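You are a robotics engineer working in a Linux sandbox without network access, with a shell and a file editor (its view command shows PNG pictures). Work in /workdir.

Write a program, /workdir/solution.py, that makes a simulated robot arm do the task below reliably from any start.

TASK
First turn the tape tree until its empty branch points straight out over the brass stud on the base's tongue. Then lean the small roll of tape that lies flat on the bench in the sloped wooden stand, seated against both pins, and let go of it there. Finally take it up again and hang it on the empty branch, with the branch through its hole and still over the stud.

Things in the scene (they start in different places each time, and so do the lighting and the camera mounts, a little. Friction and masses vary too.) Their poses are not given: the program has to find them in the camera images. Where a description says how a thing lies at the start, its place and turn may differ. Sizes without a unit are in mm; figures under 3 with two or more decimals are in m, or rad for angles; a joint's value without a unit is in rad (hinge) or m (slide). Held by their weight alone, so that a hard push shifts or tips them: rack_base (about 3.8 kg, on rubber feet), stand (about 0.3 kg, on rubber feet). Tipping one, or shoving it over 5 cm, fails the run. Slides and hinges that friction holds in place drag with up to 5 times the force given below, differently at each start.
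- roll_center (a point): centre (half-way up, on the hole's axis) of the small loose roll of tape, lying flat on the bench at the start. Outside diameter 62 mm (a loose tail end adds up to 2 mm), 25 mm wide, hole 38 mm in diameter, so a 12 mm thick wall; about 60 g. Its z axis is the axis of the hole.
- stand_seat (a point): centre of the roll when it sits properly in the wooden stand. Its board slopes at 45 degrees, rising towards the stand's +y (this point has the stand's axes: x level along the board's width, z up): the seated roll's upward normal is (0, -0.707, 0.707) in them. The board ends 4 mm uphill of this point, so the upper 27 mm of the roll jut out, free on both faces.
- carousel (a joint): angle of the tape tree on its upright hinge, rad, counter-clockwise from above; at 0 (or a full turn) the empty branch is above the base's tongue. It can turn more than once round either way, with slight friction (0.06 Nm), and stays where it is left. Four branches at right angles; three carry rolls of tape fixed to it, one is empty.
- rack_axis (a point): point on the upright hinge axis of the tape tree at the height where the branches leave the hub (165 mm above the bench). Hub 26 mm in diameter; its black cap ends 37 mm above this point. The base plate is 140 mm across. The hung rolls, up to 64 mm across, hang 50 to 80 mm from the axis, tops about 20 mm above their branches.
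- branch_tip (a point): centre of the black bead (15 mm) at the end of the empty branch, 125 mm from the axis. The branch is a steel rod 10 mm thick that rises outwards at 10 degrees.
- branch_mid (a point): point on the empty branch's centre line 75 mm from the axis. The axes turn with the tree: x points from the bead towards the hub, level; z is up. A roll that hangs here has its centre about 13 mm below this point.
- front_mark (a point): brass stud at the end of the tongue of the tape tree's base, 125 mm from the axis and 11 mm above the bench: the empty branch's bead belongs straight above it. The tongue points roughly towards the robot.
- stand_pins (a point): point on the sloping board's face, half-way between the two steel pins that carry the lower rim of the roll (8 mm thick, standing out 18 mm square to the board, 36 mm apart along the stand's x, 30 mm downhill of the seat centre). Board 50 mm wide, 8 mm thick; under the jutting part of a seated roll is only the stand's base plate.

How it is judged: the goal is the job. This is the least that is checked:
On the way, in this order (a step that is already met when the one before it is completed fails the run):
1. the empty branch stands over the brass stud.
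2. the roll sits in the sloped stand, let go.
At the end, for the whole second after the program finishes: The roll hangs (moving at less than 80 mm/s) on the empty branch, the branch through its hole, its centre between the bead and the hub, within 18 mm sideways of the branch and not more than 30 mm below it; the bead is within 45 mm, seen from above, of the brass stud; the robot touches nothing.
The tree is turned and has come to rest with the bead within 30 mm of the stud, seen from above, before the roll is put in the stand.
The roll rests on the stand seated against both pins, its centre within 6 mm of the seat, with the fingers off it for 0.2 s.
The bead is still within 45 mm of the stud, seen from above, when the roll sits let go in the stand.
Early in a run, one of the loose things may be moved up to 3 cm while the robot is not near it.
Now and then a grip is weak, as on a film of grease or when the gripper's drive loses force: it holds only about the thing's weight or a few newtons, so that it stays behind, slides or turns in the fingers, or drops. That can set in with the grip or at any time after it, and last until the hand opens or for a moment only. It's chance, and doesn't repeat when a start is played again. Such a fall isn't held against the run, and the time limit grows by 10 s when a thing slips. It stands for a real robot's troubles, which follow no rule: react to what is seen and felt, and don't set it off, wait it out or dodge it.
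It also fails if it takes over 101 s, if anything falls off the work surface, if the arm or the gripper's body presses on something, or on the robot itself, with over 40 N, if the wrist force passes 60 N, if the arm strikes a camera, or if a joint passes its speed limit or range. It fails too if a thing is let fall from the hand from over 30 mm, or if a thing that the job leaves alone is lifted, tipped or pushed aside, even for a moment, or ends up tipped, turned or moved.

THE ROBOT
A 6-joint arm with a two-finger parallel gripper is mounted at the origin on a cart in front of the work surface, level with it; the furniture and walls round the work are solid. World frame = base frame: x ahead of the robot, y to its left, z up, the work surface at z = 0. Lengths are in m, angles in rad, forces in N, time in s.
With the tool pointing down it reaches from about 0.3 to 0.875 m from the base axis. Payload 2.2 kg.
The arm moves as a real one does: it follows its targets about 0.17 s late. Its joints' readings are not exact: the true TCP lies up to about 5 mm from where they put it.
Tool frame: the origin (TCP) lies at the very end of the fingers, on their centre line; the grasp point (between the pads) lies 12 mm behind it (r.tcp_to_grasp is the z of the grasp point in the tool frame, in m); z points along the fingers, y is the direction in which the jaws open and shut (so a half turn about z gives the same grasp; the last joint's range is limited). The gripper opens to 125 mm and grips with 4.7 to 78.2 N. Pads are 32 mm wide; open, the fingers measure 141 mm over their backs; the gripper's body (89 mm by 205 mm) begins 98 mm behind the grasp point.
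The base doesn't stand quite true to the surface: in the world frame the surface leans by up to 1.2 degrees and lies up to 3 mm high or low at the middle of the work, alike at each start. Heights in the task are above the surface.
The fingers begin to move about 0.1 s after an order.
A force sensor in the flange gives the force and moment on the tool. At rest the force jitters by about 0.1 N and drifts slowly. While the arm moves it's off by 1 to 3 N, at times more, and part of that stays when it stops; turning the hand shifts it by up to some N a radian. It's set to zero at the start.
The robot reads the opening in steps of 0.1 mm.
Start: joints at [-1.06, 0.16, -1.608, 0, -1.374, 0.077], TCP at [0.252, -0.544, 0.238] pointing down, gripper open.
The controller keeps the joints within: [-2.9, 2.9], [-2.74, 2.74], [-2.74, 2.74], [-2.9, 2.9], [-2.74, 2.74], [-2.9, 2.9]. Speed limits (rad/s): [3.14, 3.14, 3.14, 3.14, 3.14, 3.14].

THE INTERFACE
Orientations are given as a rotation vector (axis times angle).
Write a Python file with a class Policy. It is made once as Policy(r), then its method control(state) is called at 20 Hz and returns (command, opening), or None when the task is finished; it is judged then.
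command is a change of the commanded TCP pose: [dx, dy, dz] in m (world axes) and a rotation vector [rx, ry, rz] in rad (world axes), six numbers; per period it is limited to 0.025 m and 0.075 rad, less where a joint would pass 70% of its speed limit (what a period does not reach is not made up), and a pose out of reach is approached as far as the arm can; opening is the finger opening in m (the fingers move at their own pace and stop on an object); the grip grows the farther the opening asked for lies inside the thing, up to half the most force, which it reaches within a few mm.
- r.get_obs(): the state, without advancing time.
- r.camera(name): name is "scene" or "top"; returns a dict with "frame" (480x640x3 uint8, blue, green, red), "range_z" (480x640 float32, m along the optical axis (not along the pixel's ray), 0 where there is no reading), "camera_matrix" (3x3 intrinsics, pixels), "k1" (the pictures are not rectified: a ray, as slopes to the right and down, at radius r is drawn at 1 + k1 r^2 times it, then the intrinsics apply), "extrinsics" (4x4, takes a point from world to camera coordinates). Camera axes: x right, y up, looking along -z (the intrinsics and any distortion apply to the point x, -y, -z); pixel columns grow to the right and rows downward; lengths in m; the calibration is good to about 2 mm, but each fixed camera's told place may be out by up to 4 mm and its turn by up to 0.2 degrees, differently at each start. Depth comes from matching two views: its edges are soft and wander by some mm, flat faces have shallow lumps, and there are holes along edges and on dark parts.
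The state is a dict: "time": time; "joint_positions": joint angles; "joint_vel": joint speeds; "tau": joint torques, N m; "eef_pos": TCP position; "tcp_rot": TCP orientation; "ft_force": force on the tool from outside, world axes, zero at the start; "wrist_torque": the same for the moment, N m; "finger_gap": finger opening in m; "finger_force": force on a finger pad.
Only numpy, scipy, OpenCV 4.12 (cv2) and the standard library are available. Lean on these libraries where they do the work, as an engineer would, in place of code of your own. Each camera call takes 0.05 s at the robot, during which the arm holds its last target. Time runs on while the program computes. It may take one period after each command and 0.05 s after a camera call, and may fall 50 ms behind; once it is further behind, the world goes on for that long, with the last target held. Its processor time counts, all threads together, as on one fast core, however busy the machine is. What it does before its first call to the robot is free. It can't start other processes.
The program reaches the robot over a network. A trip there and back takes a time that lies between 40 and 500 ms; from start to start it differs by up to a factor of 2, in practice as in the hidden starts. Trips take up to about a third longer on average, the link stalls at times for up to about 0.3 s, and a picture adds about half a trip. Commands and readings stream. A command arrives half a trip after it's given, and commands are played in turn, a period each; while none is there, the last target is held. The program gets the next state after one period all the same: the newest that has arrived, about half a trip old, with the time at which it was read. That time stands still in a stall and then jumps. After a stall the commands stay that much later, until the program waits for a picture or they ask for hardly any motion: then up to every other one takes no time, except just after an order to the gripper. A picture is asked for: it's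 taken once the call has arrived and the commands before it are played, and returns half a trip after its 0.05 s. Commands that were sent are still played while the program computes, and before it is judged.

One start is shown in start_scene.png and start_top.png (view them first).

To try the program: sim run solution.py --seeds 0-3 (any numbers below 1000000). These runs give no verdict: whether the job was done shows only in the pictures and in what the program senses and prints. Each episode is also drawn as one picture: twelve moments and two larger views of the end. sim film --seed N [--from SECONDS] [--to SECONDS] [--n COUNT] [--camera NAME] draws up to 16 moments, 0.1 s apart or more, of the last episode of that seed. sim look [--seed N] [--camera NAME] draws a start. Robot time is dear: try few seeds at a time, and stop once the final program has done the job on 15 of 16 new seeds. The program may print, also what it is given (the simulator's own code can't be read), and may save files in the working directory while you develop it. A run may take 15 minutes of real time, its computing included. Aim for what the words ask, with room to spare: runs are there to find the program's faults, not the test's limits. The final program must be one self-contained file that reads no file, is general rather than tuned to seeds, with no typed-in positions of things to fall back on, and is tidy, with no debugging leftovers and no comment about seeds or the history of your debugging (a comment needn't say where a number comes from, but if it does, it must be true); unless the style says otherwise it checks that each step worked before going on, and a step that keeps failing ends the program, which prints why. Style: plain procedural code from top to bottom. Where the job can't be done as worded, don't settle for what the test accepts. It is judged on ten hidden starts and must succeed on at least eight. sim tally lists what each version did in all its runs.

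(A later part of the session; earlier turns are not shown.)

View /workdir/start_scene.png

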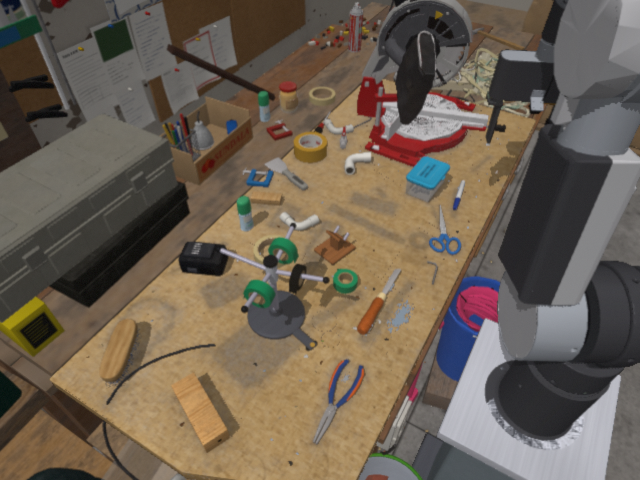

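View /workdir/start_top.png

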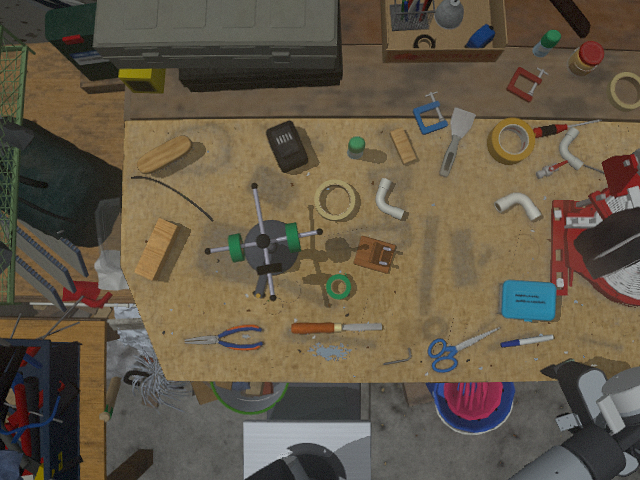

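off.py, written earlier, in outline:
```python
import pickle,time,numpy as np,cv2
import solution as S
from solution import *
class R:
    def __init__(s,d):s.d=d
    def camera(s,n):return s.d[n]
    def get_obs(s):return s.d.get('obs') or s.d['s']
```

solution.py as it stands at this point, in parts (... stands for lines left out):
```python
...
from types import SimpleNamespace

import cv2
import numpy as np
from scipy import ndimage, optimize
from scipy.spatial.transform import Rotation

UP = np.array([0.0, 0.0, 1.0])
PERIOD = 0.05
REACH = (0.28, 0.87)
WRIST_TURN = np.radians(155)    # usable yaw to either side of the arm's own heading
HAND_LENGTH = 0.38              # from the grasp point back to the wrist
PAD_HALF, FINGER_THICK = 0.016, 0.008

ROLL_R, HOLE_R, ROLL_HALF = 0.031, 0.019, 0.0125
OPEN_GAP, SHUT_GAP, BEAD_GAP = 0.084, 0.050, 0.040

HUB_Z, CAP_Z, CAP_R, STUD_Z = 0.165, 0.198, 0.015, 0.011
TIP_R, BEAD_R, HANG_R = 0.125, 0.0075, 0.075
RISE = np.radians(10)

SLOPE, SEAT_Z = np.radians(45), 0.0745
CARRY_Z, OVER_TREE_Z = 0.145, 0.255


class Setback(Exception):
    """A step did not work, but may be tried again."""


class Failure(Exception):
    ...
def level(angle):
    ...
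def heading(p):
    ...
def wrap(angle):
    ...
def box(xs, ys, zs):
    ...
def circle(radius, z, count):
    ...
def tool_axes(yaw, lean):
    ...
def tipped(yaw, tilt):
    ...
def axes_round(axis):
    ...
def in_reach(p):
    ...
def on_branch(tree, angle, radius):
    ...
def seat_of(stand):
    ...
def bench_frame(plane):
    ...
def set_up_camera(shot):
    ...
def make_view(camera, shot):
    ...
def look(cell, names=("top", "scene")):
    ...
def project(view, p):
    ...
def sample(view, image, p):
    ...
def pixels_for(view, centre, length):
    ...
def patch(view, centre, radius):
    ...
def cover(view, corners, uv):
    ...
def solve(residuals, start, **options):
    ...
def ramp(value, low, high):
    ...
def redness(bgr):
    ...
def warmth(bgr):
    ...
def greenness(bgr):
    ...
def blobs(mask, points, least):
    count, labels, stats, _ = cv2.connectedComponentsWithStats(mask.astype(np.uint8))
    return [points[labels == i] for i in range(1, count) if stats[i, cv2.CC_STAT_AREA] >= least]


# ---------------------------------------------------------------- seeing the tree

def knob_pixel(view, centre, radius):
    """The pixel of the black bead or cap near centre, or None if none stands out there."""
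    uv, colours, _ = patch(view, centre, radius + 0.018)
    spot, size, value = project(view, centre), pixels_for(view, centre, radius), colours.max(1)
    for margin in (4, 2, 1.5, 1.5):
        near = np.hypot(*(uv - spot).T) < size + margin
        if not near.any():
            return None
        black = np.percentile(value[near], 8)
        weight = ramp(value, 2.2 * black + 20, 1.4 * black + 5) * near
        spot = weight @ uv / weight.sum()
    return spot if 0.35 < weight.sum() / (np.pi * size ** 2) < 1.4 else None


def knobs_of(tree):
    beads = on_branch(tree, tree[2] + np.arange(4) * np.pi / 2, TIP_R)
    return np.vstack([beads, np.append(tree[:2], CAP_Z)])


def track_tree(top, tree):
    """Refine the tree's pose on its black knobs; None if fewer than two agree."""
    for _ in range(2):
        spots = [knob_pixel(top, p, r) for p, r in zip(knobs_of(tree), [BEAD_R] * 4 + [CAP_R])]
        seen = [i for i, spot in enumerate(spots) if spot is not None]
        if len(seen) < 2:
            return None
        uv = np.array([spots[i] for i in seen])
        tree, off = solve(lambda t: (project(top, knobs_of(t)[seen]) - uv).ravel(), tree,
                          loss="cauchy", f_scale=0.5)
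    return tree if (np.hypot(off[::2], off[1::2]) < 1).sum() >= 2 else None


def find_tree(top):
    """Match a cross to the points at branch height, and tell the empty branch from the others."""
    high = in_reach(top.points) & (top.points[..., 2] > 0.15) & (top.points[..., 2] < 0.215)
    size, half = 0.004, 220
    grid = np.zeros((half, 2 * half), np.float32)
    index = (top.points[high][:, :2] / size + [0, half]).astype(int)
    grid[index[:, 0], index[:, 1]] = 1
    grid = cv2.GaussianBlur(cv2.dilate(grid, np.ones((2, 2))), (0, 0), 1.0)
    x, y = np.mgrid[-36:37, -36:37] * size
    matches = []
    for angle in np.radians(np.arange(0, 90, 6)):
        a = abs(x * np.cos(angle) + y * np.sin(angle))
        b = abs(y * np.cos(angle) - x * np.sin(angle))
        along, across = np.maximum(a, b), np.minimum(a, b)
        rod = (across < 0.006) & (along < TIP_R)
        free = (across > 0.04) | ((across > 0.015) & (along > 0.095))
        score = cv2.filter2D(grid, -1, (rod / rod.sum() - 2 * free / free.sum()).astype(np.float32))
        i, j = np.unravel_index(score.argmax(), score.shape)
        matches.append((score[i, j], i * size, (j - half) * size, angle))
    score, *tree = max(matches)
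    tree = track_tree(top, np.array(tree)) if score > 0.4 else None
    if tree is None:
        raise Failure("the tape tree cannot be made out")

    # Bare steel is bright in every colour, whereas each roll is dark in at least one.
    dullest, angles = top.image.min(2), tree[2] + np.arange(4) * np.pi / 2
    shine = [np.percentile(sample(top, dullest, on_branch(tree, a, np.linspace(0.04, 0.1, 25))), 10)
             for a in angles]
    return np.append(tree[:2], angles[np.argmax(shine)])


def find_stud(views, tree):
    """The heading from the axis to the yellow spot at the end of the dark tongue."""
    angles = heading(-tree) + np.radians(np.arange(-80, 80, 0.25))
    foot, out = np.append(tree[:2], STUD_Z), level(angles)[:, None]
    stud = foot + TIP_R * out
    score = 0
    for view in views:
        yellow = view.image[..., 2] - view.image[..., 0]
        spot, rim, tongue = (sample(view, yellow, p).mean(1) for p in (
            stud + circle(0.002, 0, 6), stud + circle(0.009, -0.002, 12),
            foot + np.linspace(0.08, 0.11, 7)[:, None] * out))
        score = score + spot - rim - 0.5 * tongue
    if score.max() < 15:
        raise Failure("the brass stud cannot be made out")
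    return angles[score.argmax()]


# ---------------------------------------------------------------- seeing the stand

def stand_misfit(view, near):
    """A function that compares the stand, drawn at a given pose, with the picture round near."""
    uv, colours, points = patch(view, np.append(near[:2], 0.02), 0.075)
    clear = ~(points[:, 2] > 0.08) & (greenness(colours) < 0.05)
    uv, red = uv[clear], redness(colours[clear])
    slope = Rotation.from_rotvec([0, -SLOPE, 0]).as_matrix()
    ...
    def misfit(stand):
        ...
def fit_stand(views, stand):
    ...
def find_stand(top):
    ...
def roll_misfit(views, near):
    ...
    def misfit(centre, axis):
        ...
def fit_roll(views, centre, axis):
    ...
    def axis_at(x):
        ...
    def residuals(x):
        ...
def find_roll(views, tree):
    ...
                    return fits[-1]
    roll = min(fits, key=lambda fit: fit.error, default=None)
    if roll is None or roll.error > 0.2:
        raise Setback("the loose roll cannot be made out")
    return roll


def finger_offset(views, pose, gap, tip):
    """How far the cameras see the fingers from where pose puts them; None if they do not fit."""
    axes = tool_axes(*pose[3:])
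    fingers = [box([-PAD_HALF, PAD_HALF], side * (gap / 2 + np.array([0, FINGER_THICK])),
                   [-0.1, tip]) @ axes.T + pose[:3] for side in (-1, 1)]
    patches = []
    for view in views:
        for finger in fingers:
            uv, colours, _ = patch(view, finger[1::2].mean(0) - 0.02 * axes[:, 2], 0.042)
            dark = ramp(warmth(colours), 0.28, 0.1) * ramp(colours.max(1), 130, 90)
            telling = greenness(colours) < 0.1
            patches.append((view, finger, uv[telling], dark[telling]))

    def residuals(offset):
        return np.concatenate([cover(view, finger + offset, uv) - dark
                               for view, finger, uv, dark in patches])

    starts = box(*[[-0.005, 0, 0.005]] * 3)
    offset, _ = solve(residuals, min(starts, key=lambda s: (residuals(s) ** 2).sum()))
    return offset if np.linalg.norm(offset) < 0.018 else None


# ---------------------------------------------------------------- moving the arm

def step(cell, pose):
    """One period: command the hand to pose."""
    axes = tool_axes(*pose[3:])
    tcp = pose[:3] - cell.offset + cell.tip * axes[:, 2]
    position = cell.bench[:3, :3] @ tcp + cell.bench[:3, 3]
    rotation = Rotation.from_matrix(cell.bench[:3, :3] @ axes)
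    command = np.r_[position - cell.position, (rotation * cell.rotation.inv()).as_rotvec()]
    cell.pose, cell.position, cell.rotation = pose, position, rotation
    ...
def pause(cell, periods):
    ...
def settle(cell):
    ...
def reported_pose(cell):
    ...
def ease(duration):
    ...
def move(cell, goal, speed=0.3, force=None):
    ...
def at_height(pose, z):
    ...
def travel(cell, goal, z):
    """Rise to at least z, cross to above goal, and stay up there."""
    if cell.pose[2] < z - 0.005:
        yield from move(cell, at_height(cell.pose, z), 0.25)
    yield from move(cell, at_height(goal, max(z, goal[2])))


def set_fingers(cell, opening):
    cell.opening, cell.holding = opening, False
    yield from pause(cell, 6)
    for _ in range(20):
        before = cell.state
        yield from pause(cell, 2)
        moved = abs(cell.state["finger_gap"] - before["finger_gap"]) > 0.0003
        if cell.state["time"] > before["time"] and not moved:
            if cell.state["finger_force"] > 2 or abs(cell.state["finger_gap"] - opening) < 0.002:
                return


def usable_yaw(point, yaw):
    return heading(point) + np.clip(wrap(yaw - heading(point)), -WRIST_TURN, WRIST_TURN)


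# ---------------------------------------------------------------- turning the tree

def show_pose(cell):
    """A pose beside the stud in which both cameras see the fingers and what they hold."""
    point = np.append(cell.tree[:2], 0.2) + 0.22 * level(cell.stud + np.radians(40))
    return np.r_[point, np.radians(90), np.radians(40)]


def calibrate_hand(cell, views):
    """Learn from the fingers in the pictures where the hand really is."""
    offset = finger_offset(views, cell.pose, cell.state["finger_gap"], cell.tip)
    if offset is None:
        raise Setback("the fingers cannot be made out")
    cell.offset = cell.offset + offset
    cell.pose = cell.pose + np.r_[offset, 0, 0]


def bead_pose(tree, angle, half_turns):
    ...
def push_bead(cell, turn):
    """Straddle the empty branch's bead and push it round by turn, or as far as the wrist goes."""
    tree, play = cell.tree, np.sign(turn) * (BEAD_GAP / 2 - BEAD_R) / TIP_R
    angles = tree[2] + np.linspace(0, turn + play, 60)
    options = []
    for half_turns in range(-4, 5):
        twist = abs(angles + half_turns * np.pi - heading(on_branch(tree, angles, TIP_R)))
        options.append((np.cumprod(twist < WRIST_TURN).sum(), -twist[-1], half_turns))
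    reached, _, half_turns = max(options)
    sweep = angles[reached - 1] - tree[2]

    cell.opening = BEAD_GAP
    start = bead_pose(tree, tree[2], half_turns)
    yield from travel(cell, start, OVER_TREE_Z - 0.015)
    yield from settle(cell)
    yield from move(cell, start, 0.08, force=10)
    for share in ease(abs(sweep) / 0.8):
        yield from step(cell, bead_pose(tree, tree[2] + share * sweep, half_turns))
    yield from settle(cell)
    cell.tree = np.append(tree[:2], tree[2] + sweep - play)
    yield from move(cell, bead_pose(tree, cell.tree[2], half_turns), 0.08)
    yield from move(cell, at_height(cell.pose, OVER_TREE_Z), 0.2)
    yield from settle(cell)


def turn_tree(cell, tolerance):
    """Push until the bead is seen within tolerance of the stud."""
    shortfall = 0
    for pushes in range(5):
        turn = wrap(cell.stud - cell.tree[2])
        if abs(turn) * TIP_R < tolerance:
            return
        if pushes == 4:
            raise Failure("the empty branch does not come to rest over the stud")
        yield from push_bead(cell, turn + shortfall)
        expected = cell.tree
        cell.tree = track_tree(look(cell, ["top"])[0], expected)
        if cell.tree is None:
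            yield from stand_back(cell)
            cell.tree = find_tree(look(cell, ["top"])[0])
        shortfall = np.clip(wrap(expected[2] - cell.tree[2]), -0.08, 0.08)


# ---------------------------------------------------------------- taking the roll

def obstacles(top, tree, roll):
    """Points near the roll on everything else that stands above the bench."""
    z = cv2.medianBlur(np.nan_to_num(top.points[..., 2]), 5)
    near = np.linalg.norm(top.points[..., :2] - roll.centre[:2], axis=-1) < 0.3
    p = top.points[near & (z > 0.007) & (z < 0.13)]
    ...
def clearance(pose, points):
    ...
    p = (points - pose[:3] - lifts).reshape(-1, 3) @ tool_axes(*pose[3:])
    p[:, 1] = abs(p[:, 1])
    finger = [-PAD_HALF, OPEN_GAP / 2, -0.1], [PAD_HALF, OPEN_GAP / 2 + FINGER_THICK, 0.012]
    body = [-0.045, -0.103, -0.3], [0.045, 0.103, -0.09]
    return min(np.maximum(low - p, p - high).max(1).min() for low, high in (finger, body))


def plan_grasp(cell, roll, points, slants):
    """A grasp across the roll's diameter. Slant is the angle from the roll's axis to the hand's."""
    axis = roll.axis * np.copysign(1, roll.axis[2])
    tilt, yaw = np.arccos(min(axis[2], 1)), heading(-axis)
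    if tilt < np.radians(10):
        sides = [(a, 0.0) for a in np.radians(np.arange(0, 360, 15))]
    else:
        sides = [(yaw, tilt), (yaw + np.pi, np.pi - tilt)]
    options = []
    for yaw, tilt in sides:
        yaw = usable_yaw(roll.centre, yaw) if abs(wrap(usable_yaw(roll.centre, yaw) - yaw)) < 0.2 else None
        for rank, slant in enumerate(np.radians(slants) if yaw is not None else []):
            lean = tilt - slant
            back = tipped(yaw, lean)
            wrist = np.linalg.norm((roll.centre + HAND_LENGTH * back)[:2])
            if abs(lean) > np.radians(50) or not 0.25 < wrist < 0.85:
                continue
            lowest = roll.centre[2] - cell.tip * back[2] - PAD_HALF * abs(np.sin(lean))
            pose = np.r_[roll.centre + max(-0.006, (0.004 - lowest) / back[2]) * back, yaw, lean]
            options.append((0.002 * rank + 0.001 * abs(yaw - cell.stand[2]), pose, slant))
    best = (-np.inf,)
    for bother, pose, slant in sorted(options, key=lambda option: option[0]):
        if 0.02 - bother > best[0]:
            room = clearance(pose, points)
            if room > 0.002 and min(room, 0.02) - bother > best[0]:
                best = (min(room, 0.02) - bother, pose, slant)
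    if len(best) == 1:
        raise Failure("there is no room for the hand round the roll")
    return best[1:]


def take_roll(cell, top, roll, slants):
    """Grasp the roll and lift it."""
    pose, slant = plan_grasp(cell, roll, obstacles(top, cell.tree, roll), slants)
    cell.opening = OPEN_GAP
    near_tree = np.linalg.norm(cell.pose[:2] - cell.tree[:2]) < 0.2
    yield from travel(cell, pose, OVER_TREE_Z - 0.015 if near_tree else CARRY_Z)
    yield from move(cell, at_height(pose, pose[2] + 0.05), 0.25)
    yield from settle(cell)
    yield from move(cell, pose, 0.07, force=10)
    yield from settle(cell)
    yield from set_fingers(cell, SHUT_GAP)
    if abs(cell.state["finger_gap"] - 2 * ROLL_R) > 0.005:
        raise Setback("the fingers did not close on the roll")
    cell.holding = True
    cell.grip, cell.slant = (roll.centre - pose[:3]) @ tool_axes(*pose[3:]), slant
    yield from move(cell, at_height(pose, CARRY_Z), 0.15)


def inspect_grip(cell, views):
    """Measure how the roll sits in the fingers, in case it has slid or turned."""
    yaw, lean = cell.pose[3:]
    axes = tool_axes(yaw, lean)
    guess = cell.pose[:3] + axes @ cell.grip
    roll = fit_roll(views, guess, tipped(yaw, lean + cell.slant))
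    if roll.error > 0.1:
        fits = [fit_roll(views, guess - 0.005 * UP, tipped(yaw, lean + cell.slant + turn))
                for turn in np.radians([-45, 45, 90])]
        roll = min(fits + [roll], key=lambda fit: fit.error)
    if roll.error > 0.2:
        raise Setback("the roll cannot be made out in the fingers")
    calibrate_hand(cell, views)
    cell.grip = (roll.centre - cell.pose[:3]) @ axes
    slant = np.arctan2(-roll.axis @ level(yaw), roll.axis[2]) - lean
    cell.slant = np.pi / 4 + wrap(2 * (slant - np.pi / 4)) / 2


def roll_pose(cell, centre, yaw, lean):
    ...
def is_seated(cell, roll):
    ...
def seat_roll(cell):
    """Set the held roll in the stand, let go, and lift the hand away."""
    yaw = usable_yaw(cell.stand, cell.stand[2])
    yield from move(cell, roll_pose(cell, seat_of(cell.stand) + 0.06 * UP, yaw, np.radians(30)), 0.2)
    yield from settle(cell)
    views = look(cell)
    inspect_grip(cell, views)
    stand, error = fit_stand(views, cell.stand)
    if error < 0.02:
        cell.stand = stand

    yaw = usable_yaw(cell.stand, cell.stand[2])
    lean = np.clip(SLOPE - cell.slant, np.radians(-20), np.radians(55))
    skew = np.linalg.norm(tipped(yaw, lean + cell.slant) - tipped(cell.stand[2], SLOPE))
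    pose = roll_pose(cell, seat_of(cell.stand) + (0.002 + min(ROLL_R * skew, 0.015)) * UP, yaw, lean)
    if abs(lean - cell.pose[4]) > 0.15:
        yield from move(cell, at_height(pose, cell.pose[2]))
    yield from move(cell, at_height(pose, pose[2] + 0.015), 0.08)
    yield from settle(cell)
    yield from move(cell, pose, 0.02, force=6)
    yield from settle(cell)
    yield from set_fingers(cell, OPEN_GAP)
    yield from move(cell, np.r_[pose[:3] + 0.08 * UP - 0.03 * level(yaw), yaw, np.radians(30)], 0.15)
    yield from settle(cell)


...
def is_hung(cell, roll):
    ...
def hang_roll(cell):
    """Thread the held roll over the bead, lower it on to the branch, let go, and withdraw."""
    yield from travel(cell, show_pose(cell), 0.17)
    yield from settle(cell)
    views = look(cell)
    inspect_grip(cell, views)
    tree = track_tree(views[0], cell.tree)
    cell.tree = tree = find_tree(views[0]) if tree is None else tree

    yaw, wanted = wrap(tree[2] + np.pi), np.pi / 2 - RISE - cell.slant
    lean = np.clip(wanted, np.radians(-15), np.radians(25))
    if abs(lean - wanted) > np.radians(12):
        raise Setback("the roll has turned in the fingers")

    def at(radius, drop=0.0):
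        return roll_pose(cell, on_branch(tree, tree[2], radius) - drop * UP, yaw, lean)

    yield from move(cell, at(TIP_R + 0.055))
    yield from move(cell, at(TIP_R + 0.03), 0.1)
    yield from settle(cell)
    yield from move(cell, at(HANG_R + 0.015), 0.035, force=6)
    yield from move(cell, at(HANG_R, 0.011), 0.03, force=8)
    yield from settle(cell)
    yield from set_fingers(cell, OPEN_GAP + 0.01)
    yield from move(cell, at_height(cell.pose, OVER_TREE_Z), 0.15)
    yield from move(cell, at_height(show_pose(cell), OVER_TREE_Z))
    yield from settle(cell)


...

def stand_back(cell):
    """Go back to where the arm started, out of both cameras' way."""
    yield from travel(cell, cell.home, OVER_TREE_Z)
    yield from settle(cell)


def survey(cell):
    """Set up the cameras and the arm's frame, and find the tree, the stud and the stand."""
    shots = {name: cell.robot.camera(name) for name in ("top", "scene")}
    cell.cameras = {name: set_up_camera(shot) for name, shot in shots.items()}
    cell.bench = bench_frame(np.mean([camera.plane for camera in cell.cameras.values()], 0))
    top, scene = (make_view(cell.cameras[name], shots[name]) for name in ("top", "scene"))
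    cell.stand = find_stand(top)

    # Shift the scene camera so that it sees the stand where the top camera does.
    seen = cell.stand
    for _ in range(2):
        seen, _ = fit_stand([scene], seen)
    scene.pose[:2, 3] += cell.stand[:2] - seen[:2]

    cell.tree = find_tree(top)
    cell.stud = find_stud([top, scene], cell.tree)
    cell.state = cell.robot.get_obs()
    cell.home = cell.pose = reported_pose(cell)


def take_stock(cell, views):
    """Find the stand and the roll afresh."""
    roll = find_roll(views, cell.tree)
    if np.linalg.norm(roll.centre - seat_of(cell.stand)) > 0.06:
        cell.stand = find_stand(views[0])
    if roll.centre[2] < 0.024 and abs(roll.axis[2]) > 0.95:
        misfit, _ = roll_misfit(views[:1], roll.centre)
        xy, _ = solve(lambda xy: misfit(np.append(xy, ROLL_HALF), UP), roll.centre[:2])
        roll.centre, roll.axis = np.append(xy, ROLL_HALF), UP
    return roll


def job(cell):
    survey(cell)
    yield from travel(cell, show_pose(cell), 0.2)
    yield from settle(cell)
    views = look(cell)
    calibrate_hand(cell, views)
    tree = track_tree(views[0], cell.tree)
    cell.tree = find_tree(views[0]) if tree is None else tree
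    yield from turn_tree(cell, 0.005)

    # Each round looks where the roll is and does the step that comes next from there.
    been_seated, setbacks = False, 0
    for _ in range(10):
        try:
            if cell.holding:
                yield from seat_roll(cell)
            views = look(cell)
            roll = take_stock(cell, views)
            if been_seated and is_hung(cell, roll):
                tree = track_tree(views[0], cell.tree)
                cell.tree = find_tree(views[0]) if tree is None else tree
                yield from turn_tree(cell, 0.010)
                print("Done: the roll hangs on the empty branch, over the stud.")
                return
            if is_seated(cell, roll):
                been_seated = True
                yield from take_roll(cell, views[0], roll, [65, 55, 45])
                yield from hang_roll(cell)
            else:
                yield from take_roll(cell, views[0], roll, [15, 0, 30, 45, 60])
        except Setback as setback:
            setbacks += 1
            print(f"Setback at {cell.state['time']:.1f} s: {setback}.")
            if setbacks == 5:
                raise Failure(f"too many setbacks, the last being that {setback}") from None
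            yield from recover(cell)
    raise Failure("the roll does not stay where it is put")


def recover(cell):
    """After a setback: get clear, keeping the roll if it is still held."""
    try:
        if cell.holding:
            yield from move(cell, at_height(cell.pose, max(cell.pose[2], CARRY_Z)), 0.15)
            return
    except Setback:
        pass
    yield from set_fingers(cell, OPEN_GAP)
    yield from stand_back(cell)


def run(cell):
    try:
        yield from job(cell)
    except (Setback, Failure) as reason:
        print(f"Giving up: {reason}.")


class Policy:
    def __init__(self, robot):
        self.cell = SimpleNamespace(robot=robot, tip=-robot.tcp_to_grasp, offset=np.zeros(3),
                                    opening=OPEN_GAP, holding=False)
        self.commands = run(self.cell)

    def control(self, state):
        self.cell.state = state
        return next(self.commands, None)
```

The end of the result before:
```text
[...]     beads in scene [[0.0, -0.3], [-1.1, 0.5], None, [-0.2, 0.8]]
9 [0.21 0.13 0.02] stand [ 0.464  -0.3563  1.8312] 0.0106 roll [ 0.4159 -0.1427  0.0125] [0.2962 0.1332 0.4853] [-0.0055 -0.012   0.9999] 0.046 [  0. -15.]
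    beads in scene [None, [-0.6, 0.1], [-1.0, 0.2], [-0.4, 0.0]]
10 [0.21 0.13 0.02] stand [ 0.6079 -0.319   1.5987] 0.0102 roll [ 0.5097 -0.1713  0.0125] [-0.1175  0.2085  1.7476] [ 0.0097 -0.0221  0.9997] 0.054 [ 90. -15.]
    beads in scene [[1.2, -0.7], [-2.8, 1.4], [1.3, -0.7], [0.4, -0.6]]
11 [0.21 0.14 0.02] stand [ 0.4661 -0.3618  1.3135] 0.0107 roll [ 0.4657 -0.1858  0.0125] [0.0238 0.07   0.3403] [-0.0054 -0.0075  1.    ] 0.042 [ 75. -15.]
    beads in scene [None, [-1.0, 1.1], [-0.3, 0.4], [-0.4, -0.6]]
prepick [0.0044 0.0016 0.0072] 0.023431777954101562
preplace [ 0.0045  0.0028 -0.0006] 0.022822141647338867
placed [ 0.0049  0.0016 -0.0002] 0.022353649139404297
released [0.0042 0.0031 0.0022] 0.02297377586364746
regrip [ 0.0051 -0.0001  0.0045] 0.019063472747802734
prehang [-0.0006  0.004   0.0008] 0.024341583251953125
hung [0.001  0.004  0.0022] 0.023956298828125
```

```bash
cd /workdir; mkdir -p logs; cat > tail.py <<'E'

# ---- development wrapper
import pickle, os, inspect
np.set_printoptions(suppress=True,precision=1,linewidth=170)
_P=[];_L=[];_C=[]
def _t(): return '%5.1f'%_C[0].state['time'] if hasattr(_C[0],'state') else '  0.0'
def _wrap(name,fmt):
    f=globals()[name]
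    if inspect.isgeneratorfunction(f):
        def g(*a,**k):
            r=yield from f(*a,**k);print(_t(),name,fmt(r,*a));return r
    else:
        def g(*a,**k):
            r=f(*a,**k);print(_t(),name,fmt(r,*a));return r
    globals()[name]=g
_wrap('calibrate_hand',lambda r,c,*a:c.offset*1e3)
_wrap('inspect_grip',lambda r,c,*a:(c.grip*1e3,np.degrees(c.slant).round(1)))
_wrap('take_stock',lambda r,c,*a:(r.centre*1e3,np.round(r.axis*100),round(r.error,3),'stand',c.stand*[1e3,1e3,57.3],'vs seat',(r.centre-seat_of(c.stand))@tool_axes(c.stand[2],SLOPE)*1e3,'vs branch',(r.centre-on_branch(c.tree,c.tree[2],HANG_R))@tool_axes(c.tree[2],0)*1e3))
_wrap('track_tree',lambda r,*a:None if r is None else (r*[1e3,1e3,57.3],'err mm',round(wrap(r[2]-getattr(_C[0],'stud',0))*125,1)))
_wrap('plan_grasp',lambda r,c,roll,pts,*a:(r[0]*[1e3,1e3,1e3,57.3,57.3],'room',round(clearance(r[0],pts)*1e3)))
_wrap('set_fingers',lambda r,c,*a:(round(c.state['finger_gap']*1e3,1),round(c.state['finger_force'],1),c.state['ft_force']))
_P0=Policy
class Policy(_P0):
    def __init__(s,r):
        class W:
            tcp_to_grasp=r.tcp_to_grasp
            def get_obs(w):return r.get_obs()
            def camera(w,n):
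                d=r.camera(n);c=s.cell;_P.append((n,d,{k:v for k,v in vars(c).items() if k not in('robot','cameras')}));return d
        _P0.__init__(s,W());_C.append(s.cell)
    def control(s,st):
        o=_P0.control(s,st);c=s.cell;_L.append(dict(st,pose=getattr(c,'pose',None),cp=getattr(c,'position',None),op=c.opening))
        if o is None:
            k=len(os.listdir('/workdir/logs'));q=np.array([l['joint_positions'] for l in _L]);print('log',k,'qmax',np.round(abs(q).max(0),2).tolist())
            pickle.dump((_L,_P),open('/workdir/logs/%d.pkl'%k,'wb'))
        return o
E
cat > go.sh <<'E'
cat solution.py tail.py $2 > dev.py; sim run dev.py --seeds $1 | sed 's/np.float64//g; s/array//g'
E
bash go.sh 0
```

```text
seed 0: ran (81.56 s, 0.85 s of it while the program computed)
  peaks (forces smoothed over 0.04 s; joint_speed as a share of its limit): {'wrist_N': 41.39, 'joint_speed': 0.7}
  printed:
      0.0 track_tree (([582.3, 115.3,  70.8]), 'err mm', (154.5))
      4.7 calibrate_hand [5.6 0.7 5.7]
      4.7 track_tree (([591.9, 128.5,  70.8]), 'err mm', (-201.6))
     16.1 track_tree (([592.2, 128.5, 161.7]), 'err mm', (-3.3))
     16.1 take_stock (([540.6, -59.3,  12.5]), ([  0.,   0., 100.]), (0.05), 'stand', ([ 547.8, -183.3,  127.1]), 'vs seat', ([ 29.2,  69.1, 116.9]), 'vs branch', ([ -84.9, -194.5,  165.7]))
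     16.1 plan_grasp (([541.5, -60.9,  19.2, -60. , -15. ]), 'room', 26)
    Setback at 24.1 s: the arm did not reach its target.
     24.4 set_fingers (84.0, 18.8, ([-9.3, -0.1, 38.7]))
     29.7 take_stock (([540.6, -59.3,  12.5]), ([  0.,   0., 100.]), (0.045), 'stand', ([ 547.8, -183.3,  127.3]), 'vs seat', ([ 29. ,  69.3, 116.7]), 'vs branch', ([ -85. , -194.5,  165.7]))
     29.7 plan_grasp (([541.5, -60.9,  19.2, -60. , -15. ]), 'room', 26)
    Setback at 38.1 s: the arm did not reach its target.
     38.5 set_fingers (84.0, 20.1, ([-9.7, -1.4, 41.5]))
     43.7 take_stock (([540.5, -59.3,  12.5]), ([  0.,   0., 100.]), (0.045), 'stand', ([ 547.9, -183.3,  127.2]), 'vs seat', ([ 29.1,  69.1, 116.8]), 'vs branch', ([ -84.9, -194.5,  165.7]))
     43.7 plan_grasp (([541.4, -60.9,  19.2, -60. , -15. ]), 'room', 26)
    Setback at 52.1 s: the arm did not reach its target.
     52.5 set_fingers (84.0, 20.0, ([-9.5, -0.6, 41.2]))
     57.7 take_stock (([540.6, -59.3,  12.5]), ([  0.,   0., 100.]), (0.044), 'stand', ([ 547.8, -183.4,  127.1]), 'vs seat', ([ 29.2,  69. , 116.9]), 'vs branch', ([ -84.9, -194.5,  165.7]))
     57.7 plan_grasp (([541.5, -60.9,  19.2, -60. , -15. ]), 'room', 26)
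    Setback at 66.0 s: the arm did not reach its target.
     66.4 set_fingers (84.0, 20.0, ([-9.8, -0.8, 41.5]))
     71.6 take_stock (([540.5, -59.3,  12.5]), ([  0.,   0., 100.]), (0.045), 'stand', ([ 547.9, -183.3,  127.2]), 'vs seat', ([ 29.2,  69.1, 116.8]), 'vs branch', ([ -84.9, -194.5,  165.7]))
     71.6 plan_grasp (([541.4, -60.9,  19.2, -60. , -15. ]), 'room', 26)
    Setback at 80.2 s: the arm did not reach its target.
    Giving up: too many setbacks, the last being that the arm did not reach its target.
    log 0 qmax [1.08, 0.66, 2.37, 0.64, 1.57, 2.35]
seed 0 drawn, picture: /workdir/pics/film_14_0.png
1 run
```

```bash
cd /workdir; cat > o3.py <<'E'
from off import *
L,P=pickle.load(open('logs/0.pkl','rb'))
for l in L:
    if 21.3<l['time']<23.3: print(round(l['time'],2),(l['pose'][2]*1e3).round(1),((l['eef_pos']-l['cp'])*1e3).round(1),(l['eef_pos'][2]*1e3).round(1),l['ft_force'].round(1))
c=mk({'top':P[0][1],'scene':P[1][1],'obs':L[0]});print([k.plane for k in c.cameras.values()])
c.robot=R({'top':P[2][1],'scene':P[3][1]});V=look(c);pose=P[2][2]['pose'];gap=.084
off=finger_offset(V,pose,gap,.0115);print(off)
axes=tool_axes(*pose[3:]);row=[]
for v in V:
    u,w=project(v,pose[:3]-.04*axes[:,2]).astype(int);im=v.image[w-50:w+50,u-50:u+50]
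    dark=ramp(warmth(im),.28,.1)*ramp(im.max(2),130,90)
    for a in (im,np.dstack([dark*255]*3)):
        a=cv2.resize(a.astype(np.uint8),None,fx=7,fy=7,interpolation=cv2.INTER_NEAREST)
        for s in(-1,1):
            f=box([-.016,.016],s*(gap/2+np.array([0,.008])),[-.1,.0115])@axes.T+pose[:3]+off
            cv2.polylines(a,[cv2.convexHull(((project(v,f)-[u-50,w-50])*7+3).astype(np.int32))],True,(0,0,255))
        row.append(a)
cv2.imwrite('pics/T.png',np.vstack([np.hstack(row[:2]),np.hstack(row[2:])]))
E
OMP_NUM_THREADS=1 python3 o3.py
```

View /workdir/pics/T.png

```text
21.35 19.2 [-0.2  0.   2.7] 4.4 [-3.9 -0.4 15.9]
21.4 19.2 [-0.2  0.   2.7] 4.4 [-3.7  0.  16.2]
21.46 19.2 [-0.2  0.   2.7] 4.4 [-3.8  0.1 15.8]
21.5 19.2 [-0.2  0.   2.7] 4.4 [-3.9 -0.2 16. ]
21.55 19.2 [-0.2  0.   2.7] 4.4 [-4.2  0.1 16.1]
21.6 19.2 [-0.2  0.   2.7] 4.4 [-3.5 -0.4 16.3]
21.65 19.2 [-0.2  0.   2.7] 4.4 [-3.7  0.2 16.1]
21.7 19.2 [-0.2  0.   2.7] 4.4 [-4.  -0.3 15.9]
21.75 19.2 [-0.2  0.   2.7] 4.4 [-3.9  0.3 15.9]
21.8 19.2 [-0.2  0.   2.7] 4.4 [-3.7 -0.2 16.1]
21.85 19.2 [-0.2  0.   2.7] 4.4 [-3.7 -0.2 16.2]
21.9 19.2 [-0.2  0.   2.7] 4.4 [-3.9 -0.  16. ]
21.95 19.2 [-0.2  0.   2.7] 4.4 [-4.  -0.3 16. ]
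22.01 19.2 [-0.2  0.   2.6] 4.4 [-4.2  0.  17.1]
22.06 19.2 [-0.2  0.   2.6] 4.4 [-5.   0.1 20.5]
22.1 19.2 [-0.2  0.   2.5] 4.3 [-5.6  0.  23.2]
22.15 19.2 [-0.2  0.   2.5] 4.3 [-6.3  0.2 24.6]
22.15 19.2 [-0.2  0.   2.5] 4.3 [-6.3  0.2 24.6]
22.15 19.2 [-0.2  0.   2.5] 4.3 [-6.3  0.2 24.6]
22.15 19.2 [-0.2  0.   2.5] 4.3 [-6.3  0.2 24.6]
22.36 19.2 [-0.1  0.   2.4] 4.2 [-6.9  0.2 27.3]
22.4 19.2 [-0.2  0.   2.4] 4.2 [-6.9 -0.  27.2]
22.45 19.2 [-0.2  0.   2.4] 4.2 [-6.8 -0.1 27.3]
22.5 19.2 [-0.2  0.   2.4] 4.2 [-6.7  0.1 27.2]
22.55 19.2 [-0.1  0.   2.4] 4.2 [-7.  -0.1 27. ]
22.61 19.2 [-0.2  0.   2.4] 4.2 [-7.2  0.1 27.4]
22.66 19.2 [-0.2  0.   2.4] 4.2 [-6.9 -0.  27.4]
22.7 19.2 [-0.2  0.   2.4] 4.2 [-7.   0.1 27.2]
22.75 19.2 [-0.2  0.   2.4] 4.2 [-6.7  0.1 27.2]
22.8 19.2 [-0.1  0.   2.4] 4.2 [-6.9  0.1 27.3]
22.84 19.2 [-0.2  0.   2.4] 4.2 [-6.8 -0.1 27.3]
22.9 19.2 [-0.2  0.   2.4] 4.2 [-6.9 -0.1 27.3]
22.95 19.2 [-0.2  0.   2.4] 4.2 [-6.8  0.  27.4]
23.0 19.2 [-0.2  0.   2.4] 4.2 [-6.8 -0.1 27.4]
23.06 19.2 [-0.2  0.   2.4] 4.2 [-7.  -0.1 27.4]
23.1 19.2 [-0.1  0.   2.4] 4.2 [-7.4  0.3 28.2]
23.15 19.2 [-0.1  0.   2.4] 4.1 [-7.8  0.3 31.6]
23.2 19.2 [-0.1  0.   2.3] 4.1 [-8.6  0.3 34.6]
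23.26 19.2 [-0.1  0.   2.3] 4.1 [-8.7  0.3 36.4]
[array([ 0.0142, -0.0022, -0.0083]), array([ 0.0118,  0.0015, -0.007 ])]
[0.0056 0.0007 0.0057]
```

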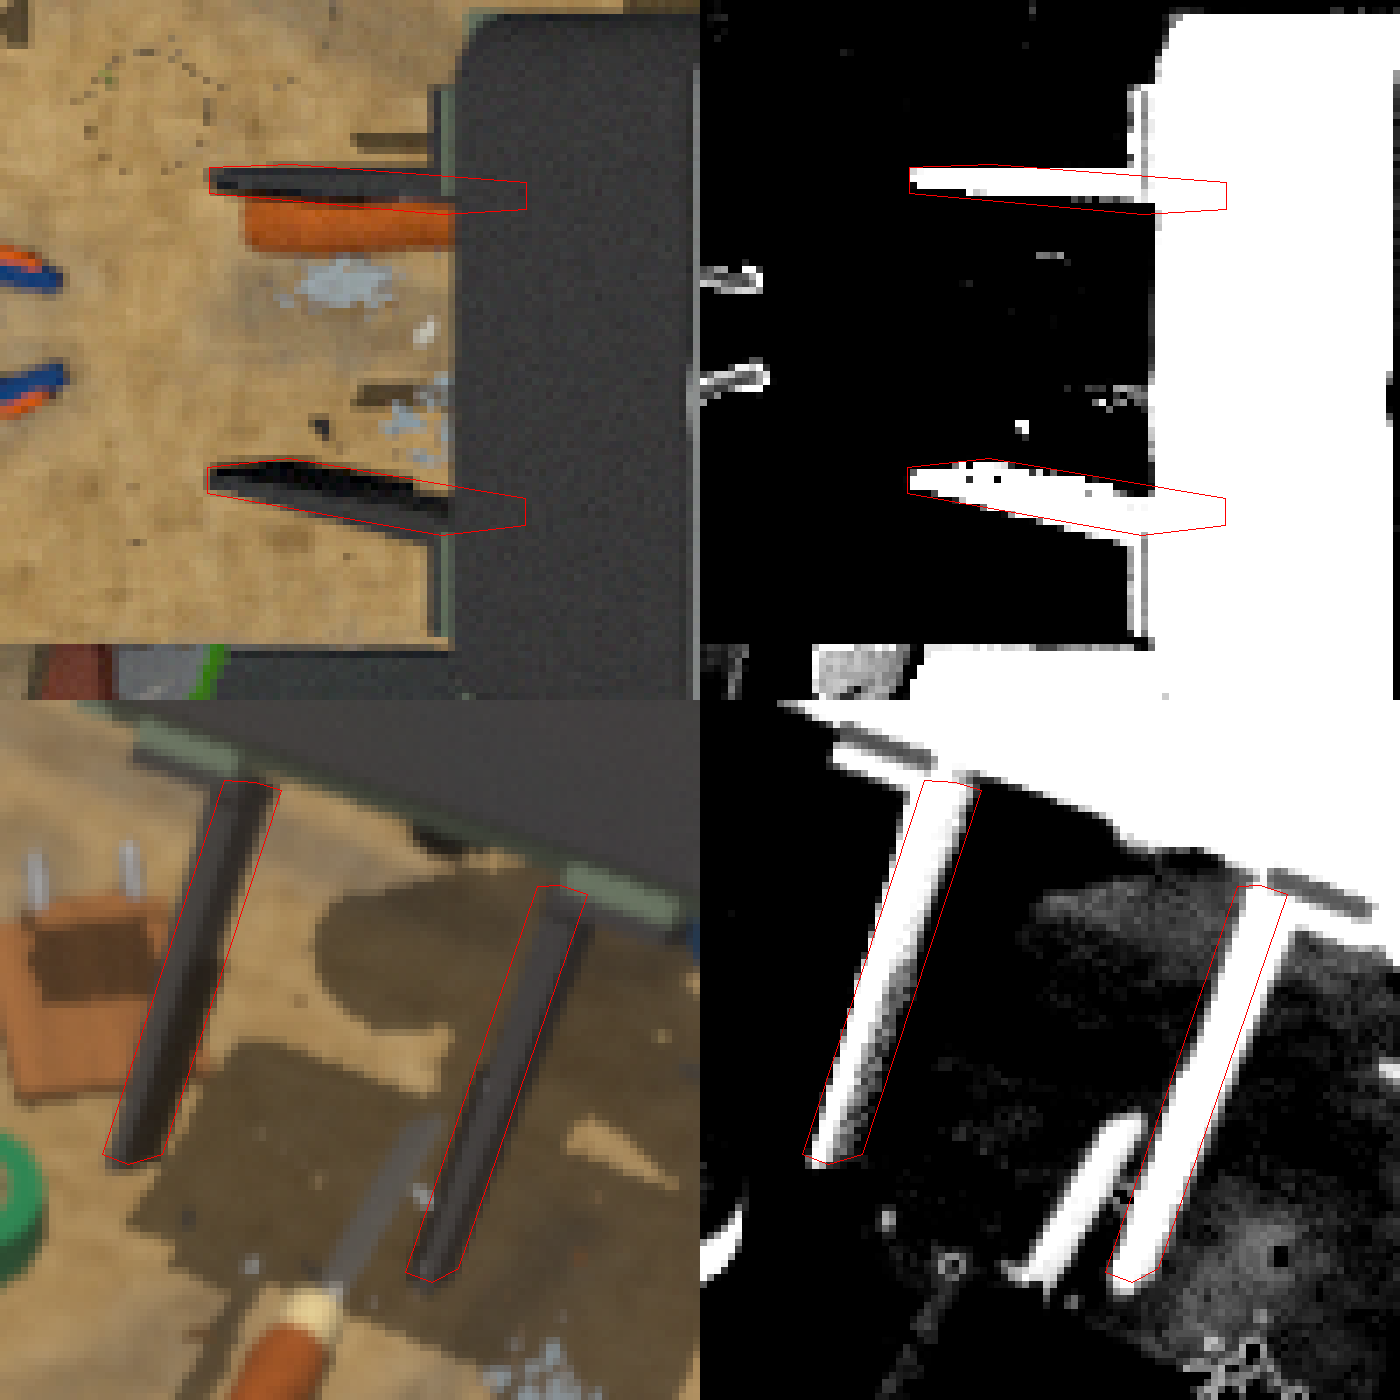

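```bash
cd /workdir; cat > ed.py <<'E'
import re
def sub(s,a,b):
    assert s.count(a)==1,(s.count(a),a);return s.replace(a,b)
def fn(s,name,new):
    m=re.search(r'^def %s\(.*?(?=^\n\n\S)'%name,s,re.S|re.M);assert m,name
    return s[:m.start()]+new.strip('\n')+'\n'+s[m.end():] if new else s[:m.start()]+s[m.end()+2:]
E
cat > e1.py <<'E'
from ed import *
s=open('solution.py').read()
s=fn(s,'knob_pixel','''
def knob_pixel(view, centre, radius):
    """The pixel of the black bead or cap near centre, or None if none stands out there."""
    uv, colours, _ = patch(view, centre, radius + 0.022)
    spot, size, value = project(view, centre), pixels_for(view, centre, radius), colours.max(1)
    for margin in (4, 2, 1.5, 1.5):
        distance = np.hypot(*(uv - spot).T) - size - margin
        near, around = distance < 0, (distance > 0) & (distance < 2)
        if not near.any() or not around.any():
            return None
        black = np.percentile(value[near], 8)
        contrast = max(np.percentile(value[around], 25) - black, 15)
        weight = ramp(value - black, 0.8 * contrast, 0.3 * contrast) * near
        spot = weight @ uv / weight.sum()
    return spot if 0.5 < weight.sum() / (np.pi * size ** 2) < 1.4 else None
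''')
s=sub(s,'''def find_tree(top):
    """Match a cross to the points at branch height, and tell the empty branch from the others."""''','''def find_tree(top, last_angle=0.0):
    """Match a cross to the points at branch height, and tell the empty branch from the others."""''')
s=sub(s,'raise Failure("the tape tree cannot','raise Setback("the tape tree cannot')
s=sub(s,'raise Failure("the brass','raise Setback("the brass')
s=sub(s,'''    return np.append(tree[:2], angles[np.argmax(shine)])
''','''    if max(shine) > 1.5 * sorted(shine)[-2] + 15:
        return np.append(tree[:2], angles[np.argmax(shine)])
    return np.append(tree[:2], angles[abs(wrap(angles - last_angle)).argmin()])
''')
s=sub(s,'''# ---------------------------------------------------------------- seeing the stand
''','''def aligned_on_bead(view, tree):
    """The view, shifted so that it shows the empty branch's bead where the top camera does."""
    bead = knobs_of(tree)[0]
    spot = knob_pixel(view, bead, BEAD_R)
    if spot is None or np.linalg.norm(spot - project(view, bead)) > 4:
        return view
    shift, _ = solve(lambda xy: project(view, bead - np.append(xy, 0)) - spot, [0, 0])
    pose = view.pose.copy()
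    pose[:2, 3] += shift
    return SimpleNamespace(**{**vars(view), "pose": pose})


# ---------------------------------------------------------------- seeing the stand
''')
s=fn(s,'finger_offset','''
def finger_offset(views, pose, gap, tip):
    """How far the cameras see the fingers from where pose puts them."""
    axes = tool_axes(*pose[3:])
    blade = np.vstack([box([-PAD_HALF, PAD_HALF], gap / 2 + np.array([0, thick]), [z])
                       for thick, z in ((0.007, tip), (0.011, -0.1))])
    patches = []
    for slides, view in enumerate(views):
        for side in (-1, 1):
            finger = (blade * [1, side, 1]) @ axes.T + pose[:3]
            uv, colours, _ = patch(view, finger[:4].mean(0) - 0.012 * axes[:, 2], 0.036)
            dark = ramp(warmth(colours), 0.28, 0.1) * ramp(colours.max(1), 130, 90)
            telling = greenness(colours) < 0.1
            patches.append((view, slides, finger, uv[telling], dark[telling]))

    # Shading on the pads skews the oblique view sideways, so it gets a sideways shift of its own.
    def residuals(x):
        off = [cover(view, finger + x[:3] + slides * x[3] * axes[:, 1], uv) - dark
               for view, slides, finger, uv, dark in patches]
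        return np.concatenate(off + [100 * x])

    starts = np.c_[box(*[[-0.006, 0, 0.006]] * 3), np.zeros(27)]
    x, _ = solve(residuals, min(starts, key=lambda s: (residuals(s) ** 2).sum()))
    if np.linalg.norm(x) > 0.02:
        raise Setback("the fingers cannot be made out")
    return x[:3]
''')
s=fn(s,'settle','''
def come_to_rest(cell):
    """Wait until the arm stands still at its target, or for long enough; return how far off it is."""
    yield from pause(cell, 4)
    for _ in range(18):
        yield from pause(cell, 1)
        miss = np.linalg.norm(cell.state["eef_pos"] - cell.position)
        if miss < 0.002 and abs(cell.state["joint_vel"]).max() < 0.025:
            break
    return miss


def settle(cell):
    """Come to rest in free space, and make up for any distance the arm stops short."""
    for _ in range(3):
        miss = yield from come_to_rest(cell)
        if miss < 0.002:
            return
        if abs(cell.state["joint_vel"]).max() < 0.025:
            reached = reported_pose(cell)
            if miss > 0.012:
                cell.pose = reached
                break
    raise Setback("the arm did not reach its target")
''')
s=fn(s,'show_pose','''
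def show_pose(cell):
    """A pose beside the stud in which both cameras see the fingers and what they hold."""
    point = np.append(cell.tree[:2], 0.19) + 0.22 * level(cell.stud + np.radians(35))
    return np.r_[point, np.radians(90), np.radians(40)]
''')
s=fn(s,'calibrate_hand','''
def correct_hand(cell, offset):
    """Take note that the hand is offset from where it was thought to be."""
    cell.offset = cell.offset + offset
    cell.pose = cell.pose + np.r_[offset, 0, 0]


def calibrate_hand(cell):
    """Show the empty fingers to both cameras above the stand, where these agree best."""
    cell.opening = OPEN_GAP
    pose = np.r_[seat_of(cell.stand) + 0.05 * UP, np.radians(90), np.radians(30)]
    yield from travel(cell, pose, CARRY_Z)
    yield from move(cell, pose, 0.15)
    yield from settle(cell)
    correct_hand(cell, finger_offset(look(cell), cell.pose, cell.state["finger_gap"], cell.tip))
''')
s=fn(s,'push_bead','''
def turn_tree(cell):
    """Straddle the empty branch's bead and push it round to the stud, or as far as the wrist goes."""
    tree = cell.tree
    turn = wrap(cell.stud - tree[2]) + cell.shortfall
    play = np.sign(turn) * (BEAD_GAP / 2 - BEAD_R) / TIP_R
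    angles = tree[2] + np.linspace(0, turn + play, 60)
    options = []
    for half_turns in range(-4, 5):
        twist = abs(angles + half_turns * np.pi - heading(on_branch(tree, angles, TIP_R)))
        options.append((np.cumprod(twist < WRIST_TURN).sum(), -twist[-1], half_turns))
    reached, _, half_turns = max(options)
    sweep = angles[reached - 1] - tree[2]

    cell.opening = BEAD_GAP
    start = bead_pose(tree, tree[2], half_turns)
    yield from travel(cell, start, OVER_TREE_Z)
    yield from settle(cell)
    seen = track_tree(look(cell, ["top"])[0], tree)
    if seen is None or np.linalg.norm(knobs_of(seen)[0] - knobs_of(tree)[0]) > 0.006:
        raise Setback("the tree is not where it was")
    yield from move(cell, start, 0.08, force=10)
    for share in ease(abs(sweep) / 0.8):
        yield from step(cell, bead_pose(tree, tree[2] + share * sweep, half_turns))
    yield from come_to_rest(cell)
    cell.tree = np.append(tree[:2], tree[2] + sweep - play)
    yield from move(cell, bead_pose(tree, cell.tree[2], half_turns), 0.08)
    yield from move(cell, at_height(cell.pose, OVER_TREE_Z), 0.2)
    yield from settle(cell)
''')
s=fn(s,'turn_tree',s[s.index('def turn_tree'):s.index('def turn_tree(cell, tolerance)')])
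i=s.index('def turn_tree(cell, tolerance)');j=s.index('# ---------------------------------------------------------------- taking');s=s[:i]+s[j:]
s=sub(s,'''    yield from move(cell, pose, 0.07, force=10)
    yield from settle(cell)
''','''    free = cell.state["ft_force"][2]
    yield from move(cell, pose, 0.06, force=10)
    yield from come_to_rest(cell)
    if cell.state["ft_force"][2] > free + 4:
        pose = at_height(pose, pose[2] + 0.004)
        yield from move(cell, pose, 0.05)
        yield from come_to_rest(cell)
''')
s=sub(s,"OVER_TREE_Z - 0.015 if near_tree","OVER_TREE_Z if near_tree")
s=sub(s,"(0.004 - lowest)","(0.005 - lowest)")
s=sub(s,"CARRY_Z, OVER_TREE_Z = 0.145, 0.255","CARRY_Z, OVER_TREE_Z = 0.145, 0.245")
s=sub(s,'''    calibrate_hand(cell, views)
    cell.grip = (roll.centre - cell.pose[:3]) @ axes
''','''    correct_hand(cell, finger_offset(views, cell.pose, cell.state["finger_gap"], cell.tip))
    grip = (roll.centre - cell.pose[:3]) @ axes
    correct_hand(cell, grip[1] * axes[:, 1])    # the jaws centre the roll between them
    cell.grip = grip * [1, 0, 1]
''')
s=sub(s,'''force=6)
    yield from settle(cell)
    yield from set_fingers(cell, OPEN_GAP)''','''force=6)
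    yield from come_to_rest(cell)
    yield from set_fingers(cell, OPEN_GAP)''')
s=sub(s,'''force=8)
    yield from settle(cell)''','''force=8)
    yield from come_to_rest(cell)''')
s=sub(s,'''    views = look(cell)
    inspect_grip(cell, views)
    tree = track_tree(views[0], cell.tree)
    cell.tree = tree = find_tree(views[0]) if tree is None else tree

''','''    top, scene = look(cell)
    update_tree(cell, [top, scene])
    tree = cell.tree
    inspect_grip(cell, [top, aligned_on_bead(scene, tree)])

''')
s=s[:s.index('def survey')]+'''def survey(cell):
    """Set up the cameras and the arm's frame, and find the stand, the tree and the stud."""
    shots = {name: cell.robot.camera(name) for name in ("top", "scene")}
    cell.cameras = {name: set_up_camera(shot) for name, shot in shots.items()}
    cell.bench = bench_frame(np.mean([camera.plane for camera in cell.cameras.values()], 0))
    top, scene = (make_view(cell.cameras[name], shots[name]) for name in ("top", "scene"))

    # Shift the scene camera so that it sees the stand where the top camera does.
    for _ in range(4):
        cell.stand, top = find_stand(top), look(cell, ["top"])[0]
        if np.linalg.norm(fit_stand([top], cell.stand)[0][:2] - cell.stand[:2]) < 0.001:
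            break
        scene = look(cell, ["scene"])[0]
    else:
        raise Failure("the stand does not keep still")
    seen, _ = fit_stand([scene], fit_stand([scene], cell.stand)[0])
    scene.pose[:2, 3] += cell.stand[:2] - seen[:2]

    cell.tree = find_tree(top)
    cell.stud = find_stud([top, scene], cell.tree)
    cell.state = cell.robot.get_obs()
    cell.home = cell.pose = reported_pose(cell)


def update_tree(cell, views):
    """Follow the tree; search for it and its stud anew if it is lost or its base has moved."""
    tree = track_tree(views[0], cell.tree)
    if tree is None:
        tree = find_tree(views[0], cell.tree[2])
    if np.linalg.norm(tree[:2] - cell.tree[:2]) > 0.004:
        cell.stud = find_stud(views, tree)
    cell.tree = tree


def take_stock(cell, views):
    """Find the roll afresh, and the stand too unless the roll hides it."""
    roll = find_roll(views, cell.tree)
    if np.linalg.norm(roll.centre - seat_of(cell.stand)) > 0.06:
        cell.stand = find_stand(views[0])
    if roll.centre[2] < 0.024 and abs(roll.axis[2]) > 0.95:
        misfit, _ = roll_misfit(views[:1], roll.centre)
        xy, _ = solve(lambda xy: misfit(np.append(xy, ROLL_HALF), UP), roll.centre[:2])
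        roll.centre, roll.axis = np.append(xy, ROLL_HALF), UP
    return roll


def recover(cell):
    """After a setback: get clear, keeping the roll if it is still held."""
    try:
        if cell.holding:
            yield from move(cell, at_height(cell.pose, max(cell.pose[2], CARRY_Z)), 0.15)
            return
    except Setback:
        pass
    yield from set_fingers(cell, OPEN_GAP)
    yield from stand_back(cell)


def job(cell):
    survey(cell)
    yield from calibrate_hand(cell)

    # Each round looks at how things stand, which checks the last step, and does what comes next.
    pushes = placings = hangings = setbacks = 0
    been_seated = just_pushed = False
    while True:
        try:
            if cell.holding:
                placings = counted(placings, "the roll does not seat in the stand")
                yield from seat_roll(cell)
            views, expected = look(cell), cell.tree[2]
            update_tree(cell, views)
            cell.shortfall = np.clip(wrap(expected - cell.tree[2]), -0.08, 0.08) * just_pushed
            just_pushed = False
            if abs(wrap(cell.stud - cell.tree[2])) * TIP_R > (0.010 if placings else 0.005):
                pushes = counted(pushes, "the empty branch does not come to rest over the stud")
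                yield from turn_tree(cell)
                just_pushed = True
                continue
            roll = take_stock(cell, views)
            if been_seated and is_hung(cell, roll):
                print("Done: the roll hangs on the branch, over the stud.")
                return
            if is_seated(cell, roll):
                been_seated = True
                hangings = counted(hangings, "the roll does not get on to the branch")
                yield from take_roll(cell, views[0], roll, [65, 55, 45])
                yield from hang_roll(cell)
            else:
                yield from take_roll(cell, views[0], roll, [15, 0, 30, 45, 60])
        except Setback as setback:
            print(f"Setback at {cell.state['time']:.1f} s: {setback}.")
            setbacks = counted(setbacks, f"too many setbacks, the last being that {setback}")
            yield from recover(cell)


def counted(tries, reason):
    if tries == MOST_TRIES:
        raise Failure(reason)
    return tries + 1


'''+s[s.index('def run(cell)'):]
s=sub(s,"PERIOD = 0.05\n","PERIOD = 0.05\nMOST_TRIES = 5\n")
open('solution.py','w').write(s)
E
python3 e1.py; sed -i "s/_wrap('calibrate_hand'/_wrap('correct_hand'/" tail.py; cat >> tail.py <<'E'
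_wrap('aligned_on_bead',lambda r,v,t:(r.pose-v.pose)[:2,3]*1e3)
E
OMP_NUM_THREADS=1 python3 off.py | grep -v stand;  OMP_NUM_THREADS=1 python3 o3.py | tail -1
```

```text
    beads in scene [[0.3, -0.4], [0.2, -1.1], [0.3, -1.3], [0.1, -0.7]]
    beads in scene [[-3.3, 1.9], [0.2, -0.1], [0.2, 0.4], [0.2, -0.3]]
    beads in scene [[-5.4, 2.0], [0.5, 0.8], [0.4, -0.5], [0.9, -0.7]]
    beads in scene [[1.7, 0.9], [1.1, 1.6], [1.5, 0.6], [0.4, 0.5]]
    beads in scene [[-4.7, 2.1], [0.9, -0.7], [1.4, -0.7], [1.0, -1.0]]
    beads in scene [[-0.6, 0.6], [0.8, 0.4], [0.5, 1.1], [0.1, -0.5]]
    beads in scene [[0.6, -0.3], [-0.3, -0.6], None, [0.2, 0.3]]
    beads in scene [[-0.6, -0.8], [-0.7, -0.3], [-0.3, -0.4], [-1.1, -0.7]]
    beads in scene [[-0.0, -0.2], [-1.1, 0.5], [-0.4, 1.2], [-0.2, 0.9]]
    beads in scene [None, [-0.7, 0.1], [-1.0, 0.3], [-0.3, -0.1]]
    beads in scene [[1.1, -0.6], [-2.3, 4.4], [1.4, -0.8], [0.2, -0.5]]
    beads in scene [None, [-0.9, 1.0], [-0.2, 0.3], [-0.4, -0.6]]
prepick [0.0041 0.0028 0.006 ] 0.03156757354736328
preplace [ 0.0046  0.0028 -0.0012] 0.02602863311767578
placed [ 0.0052  0.0017 -0.0015] 0.026129484176635742
released [0.0043 0.0029 0.0009] 0.02440047264099121
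regrip [0.0054 0.0012 0.0032] 0.023101806640625
prehang [-0.0002  0.0037  0.0004] 0.028830528259277344
hung [ 0.0014  0.004  -0.0004] 0.030833721160888672
[0.0061 0.0005 0.0054]
```

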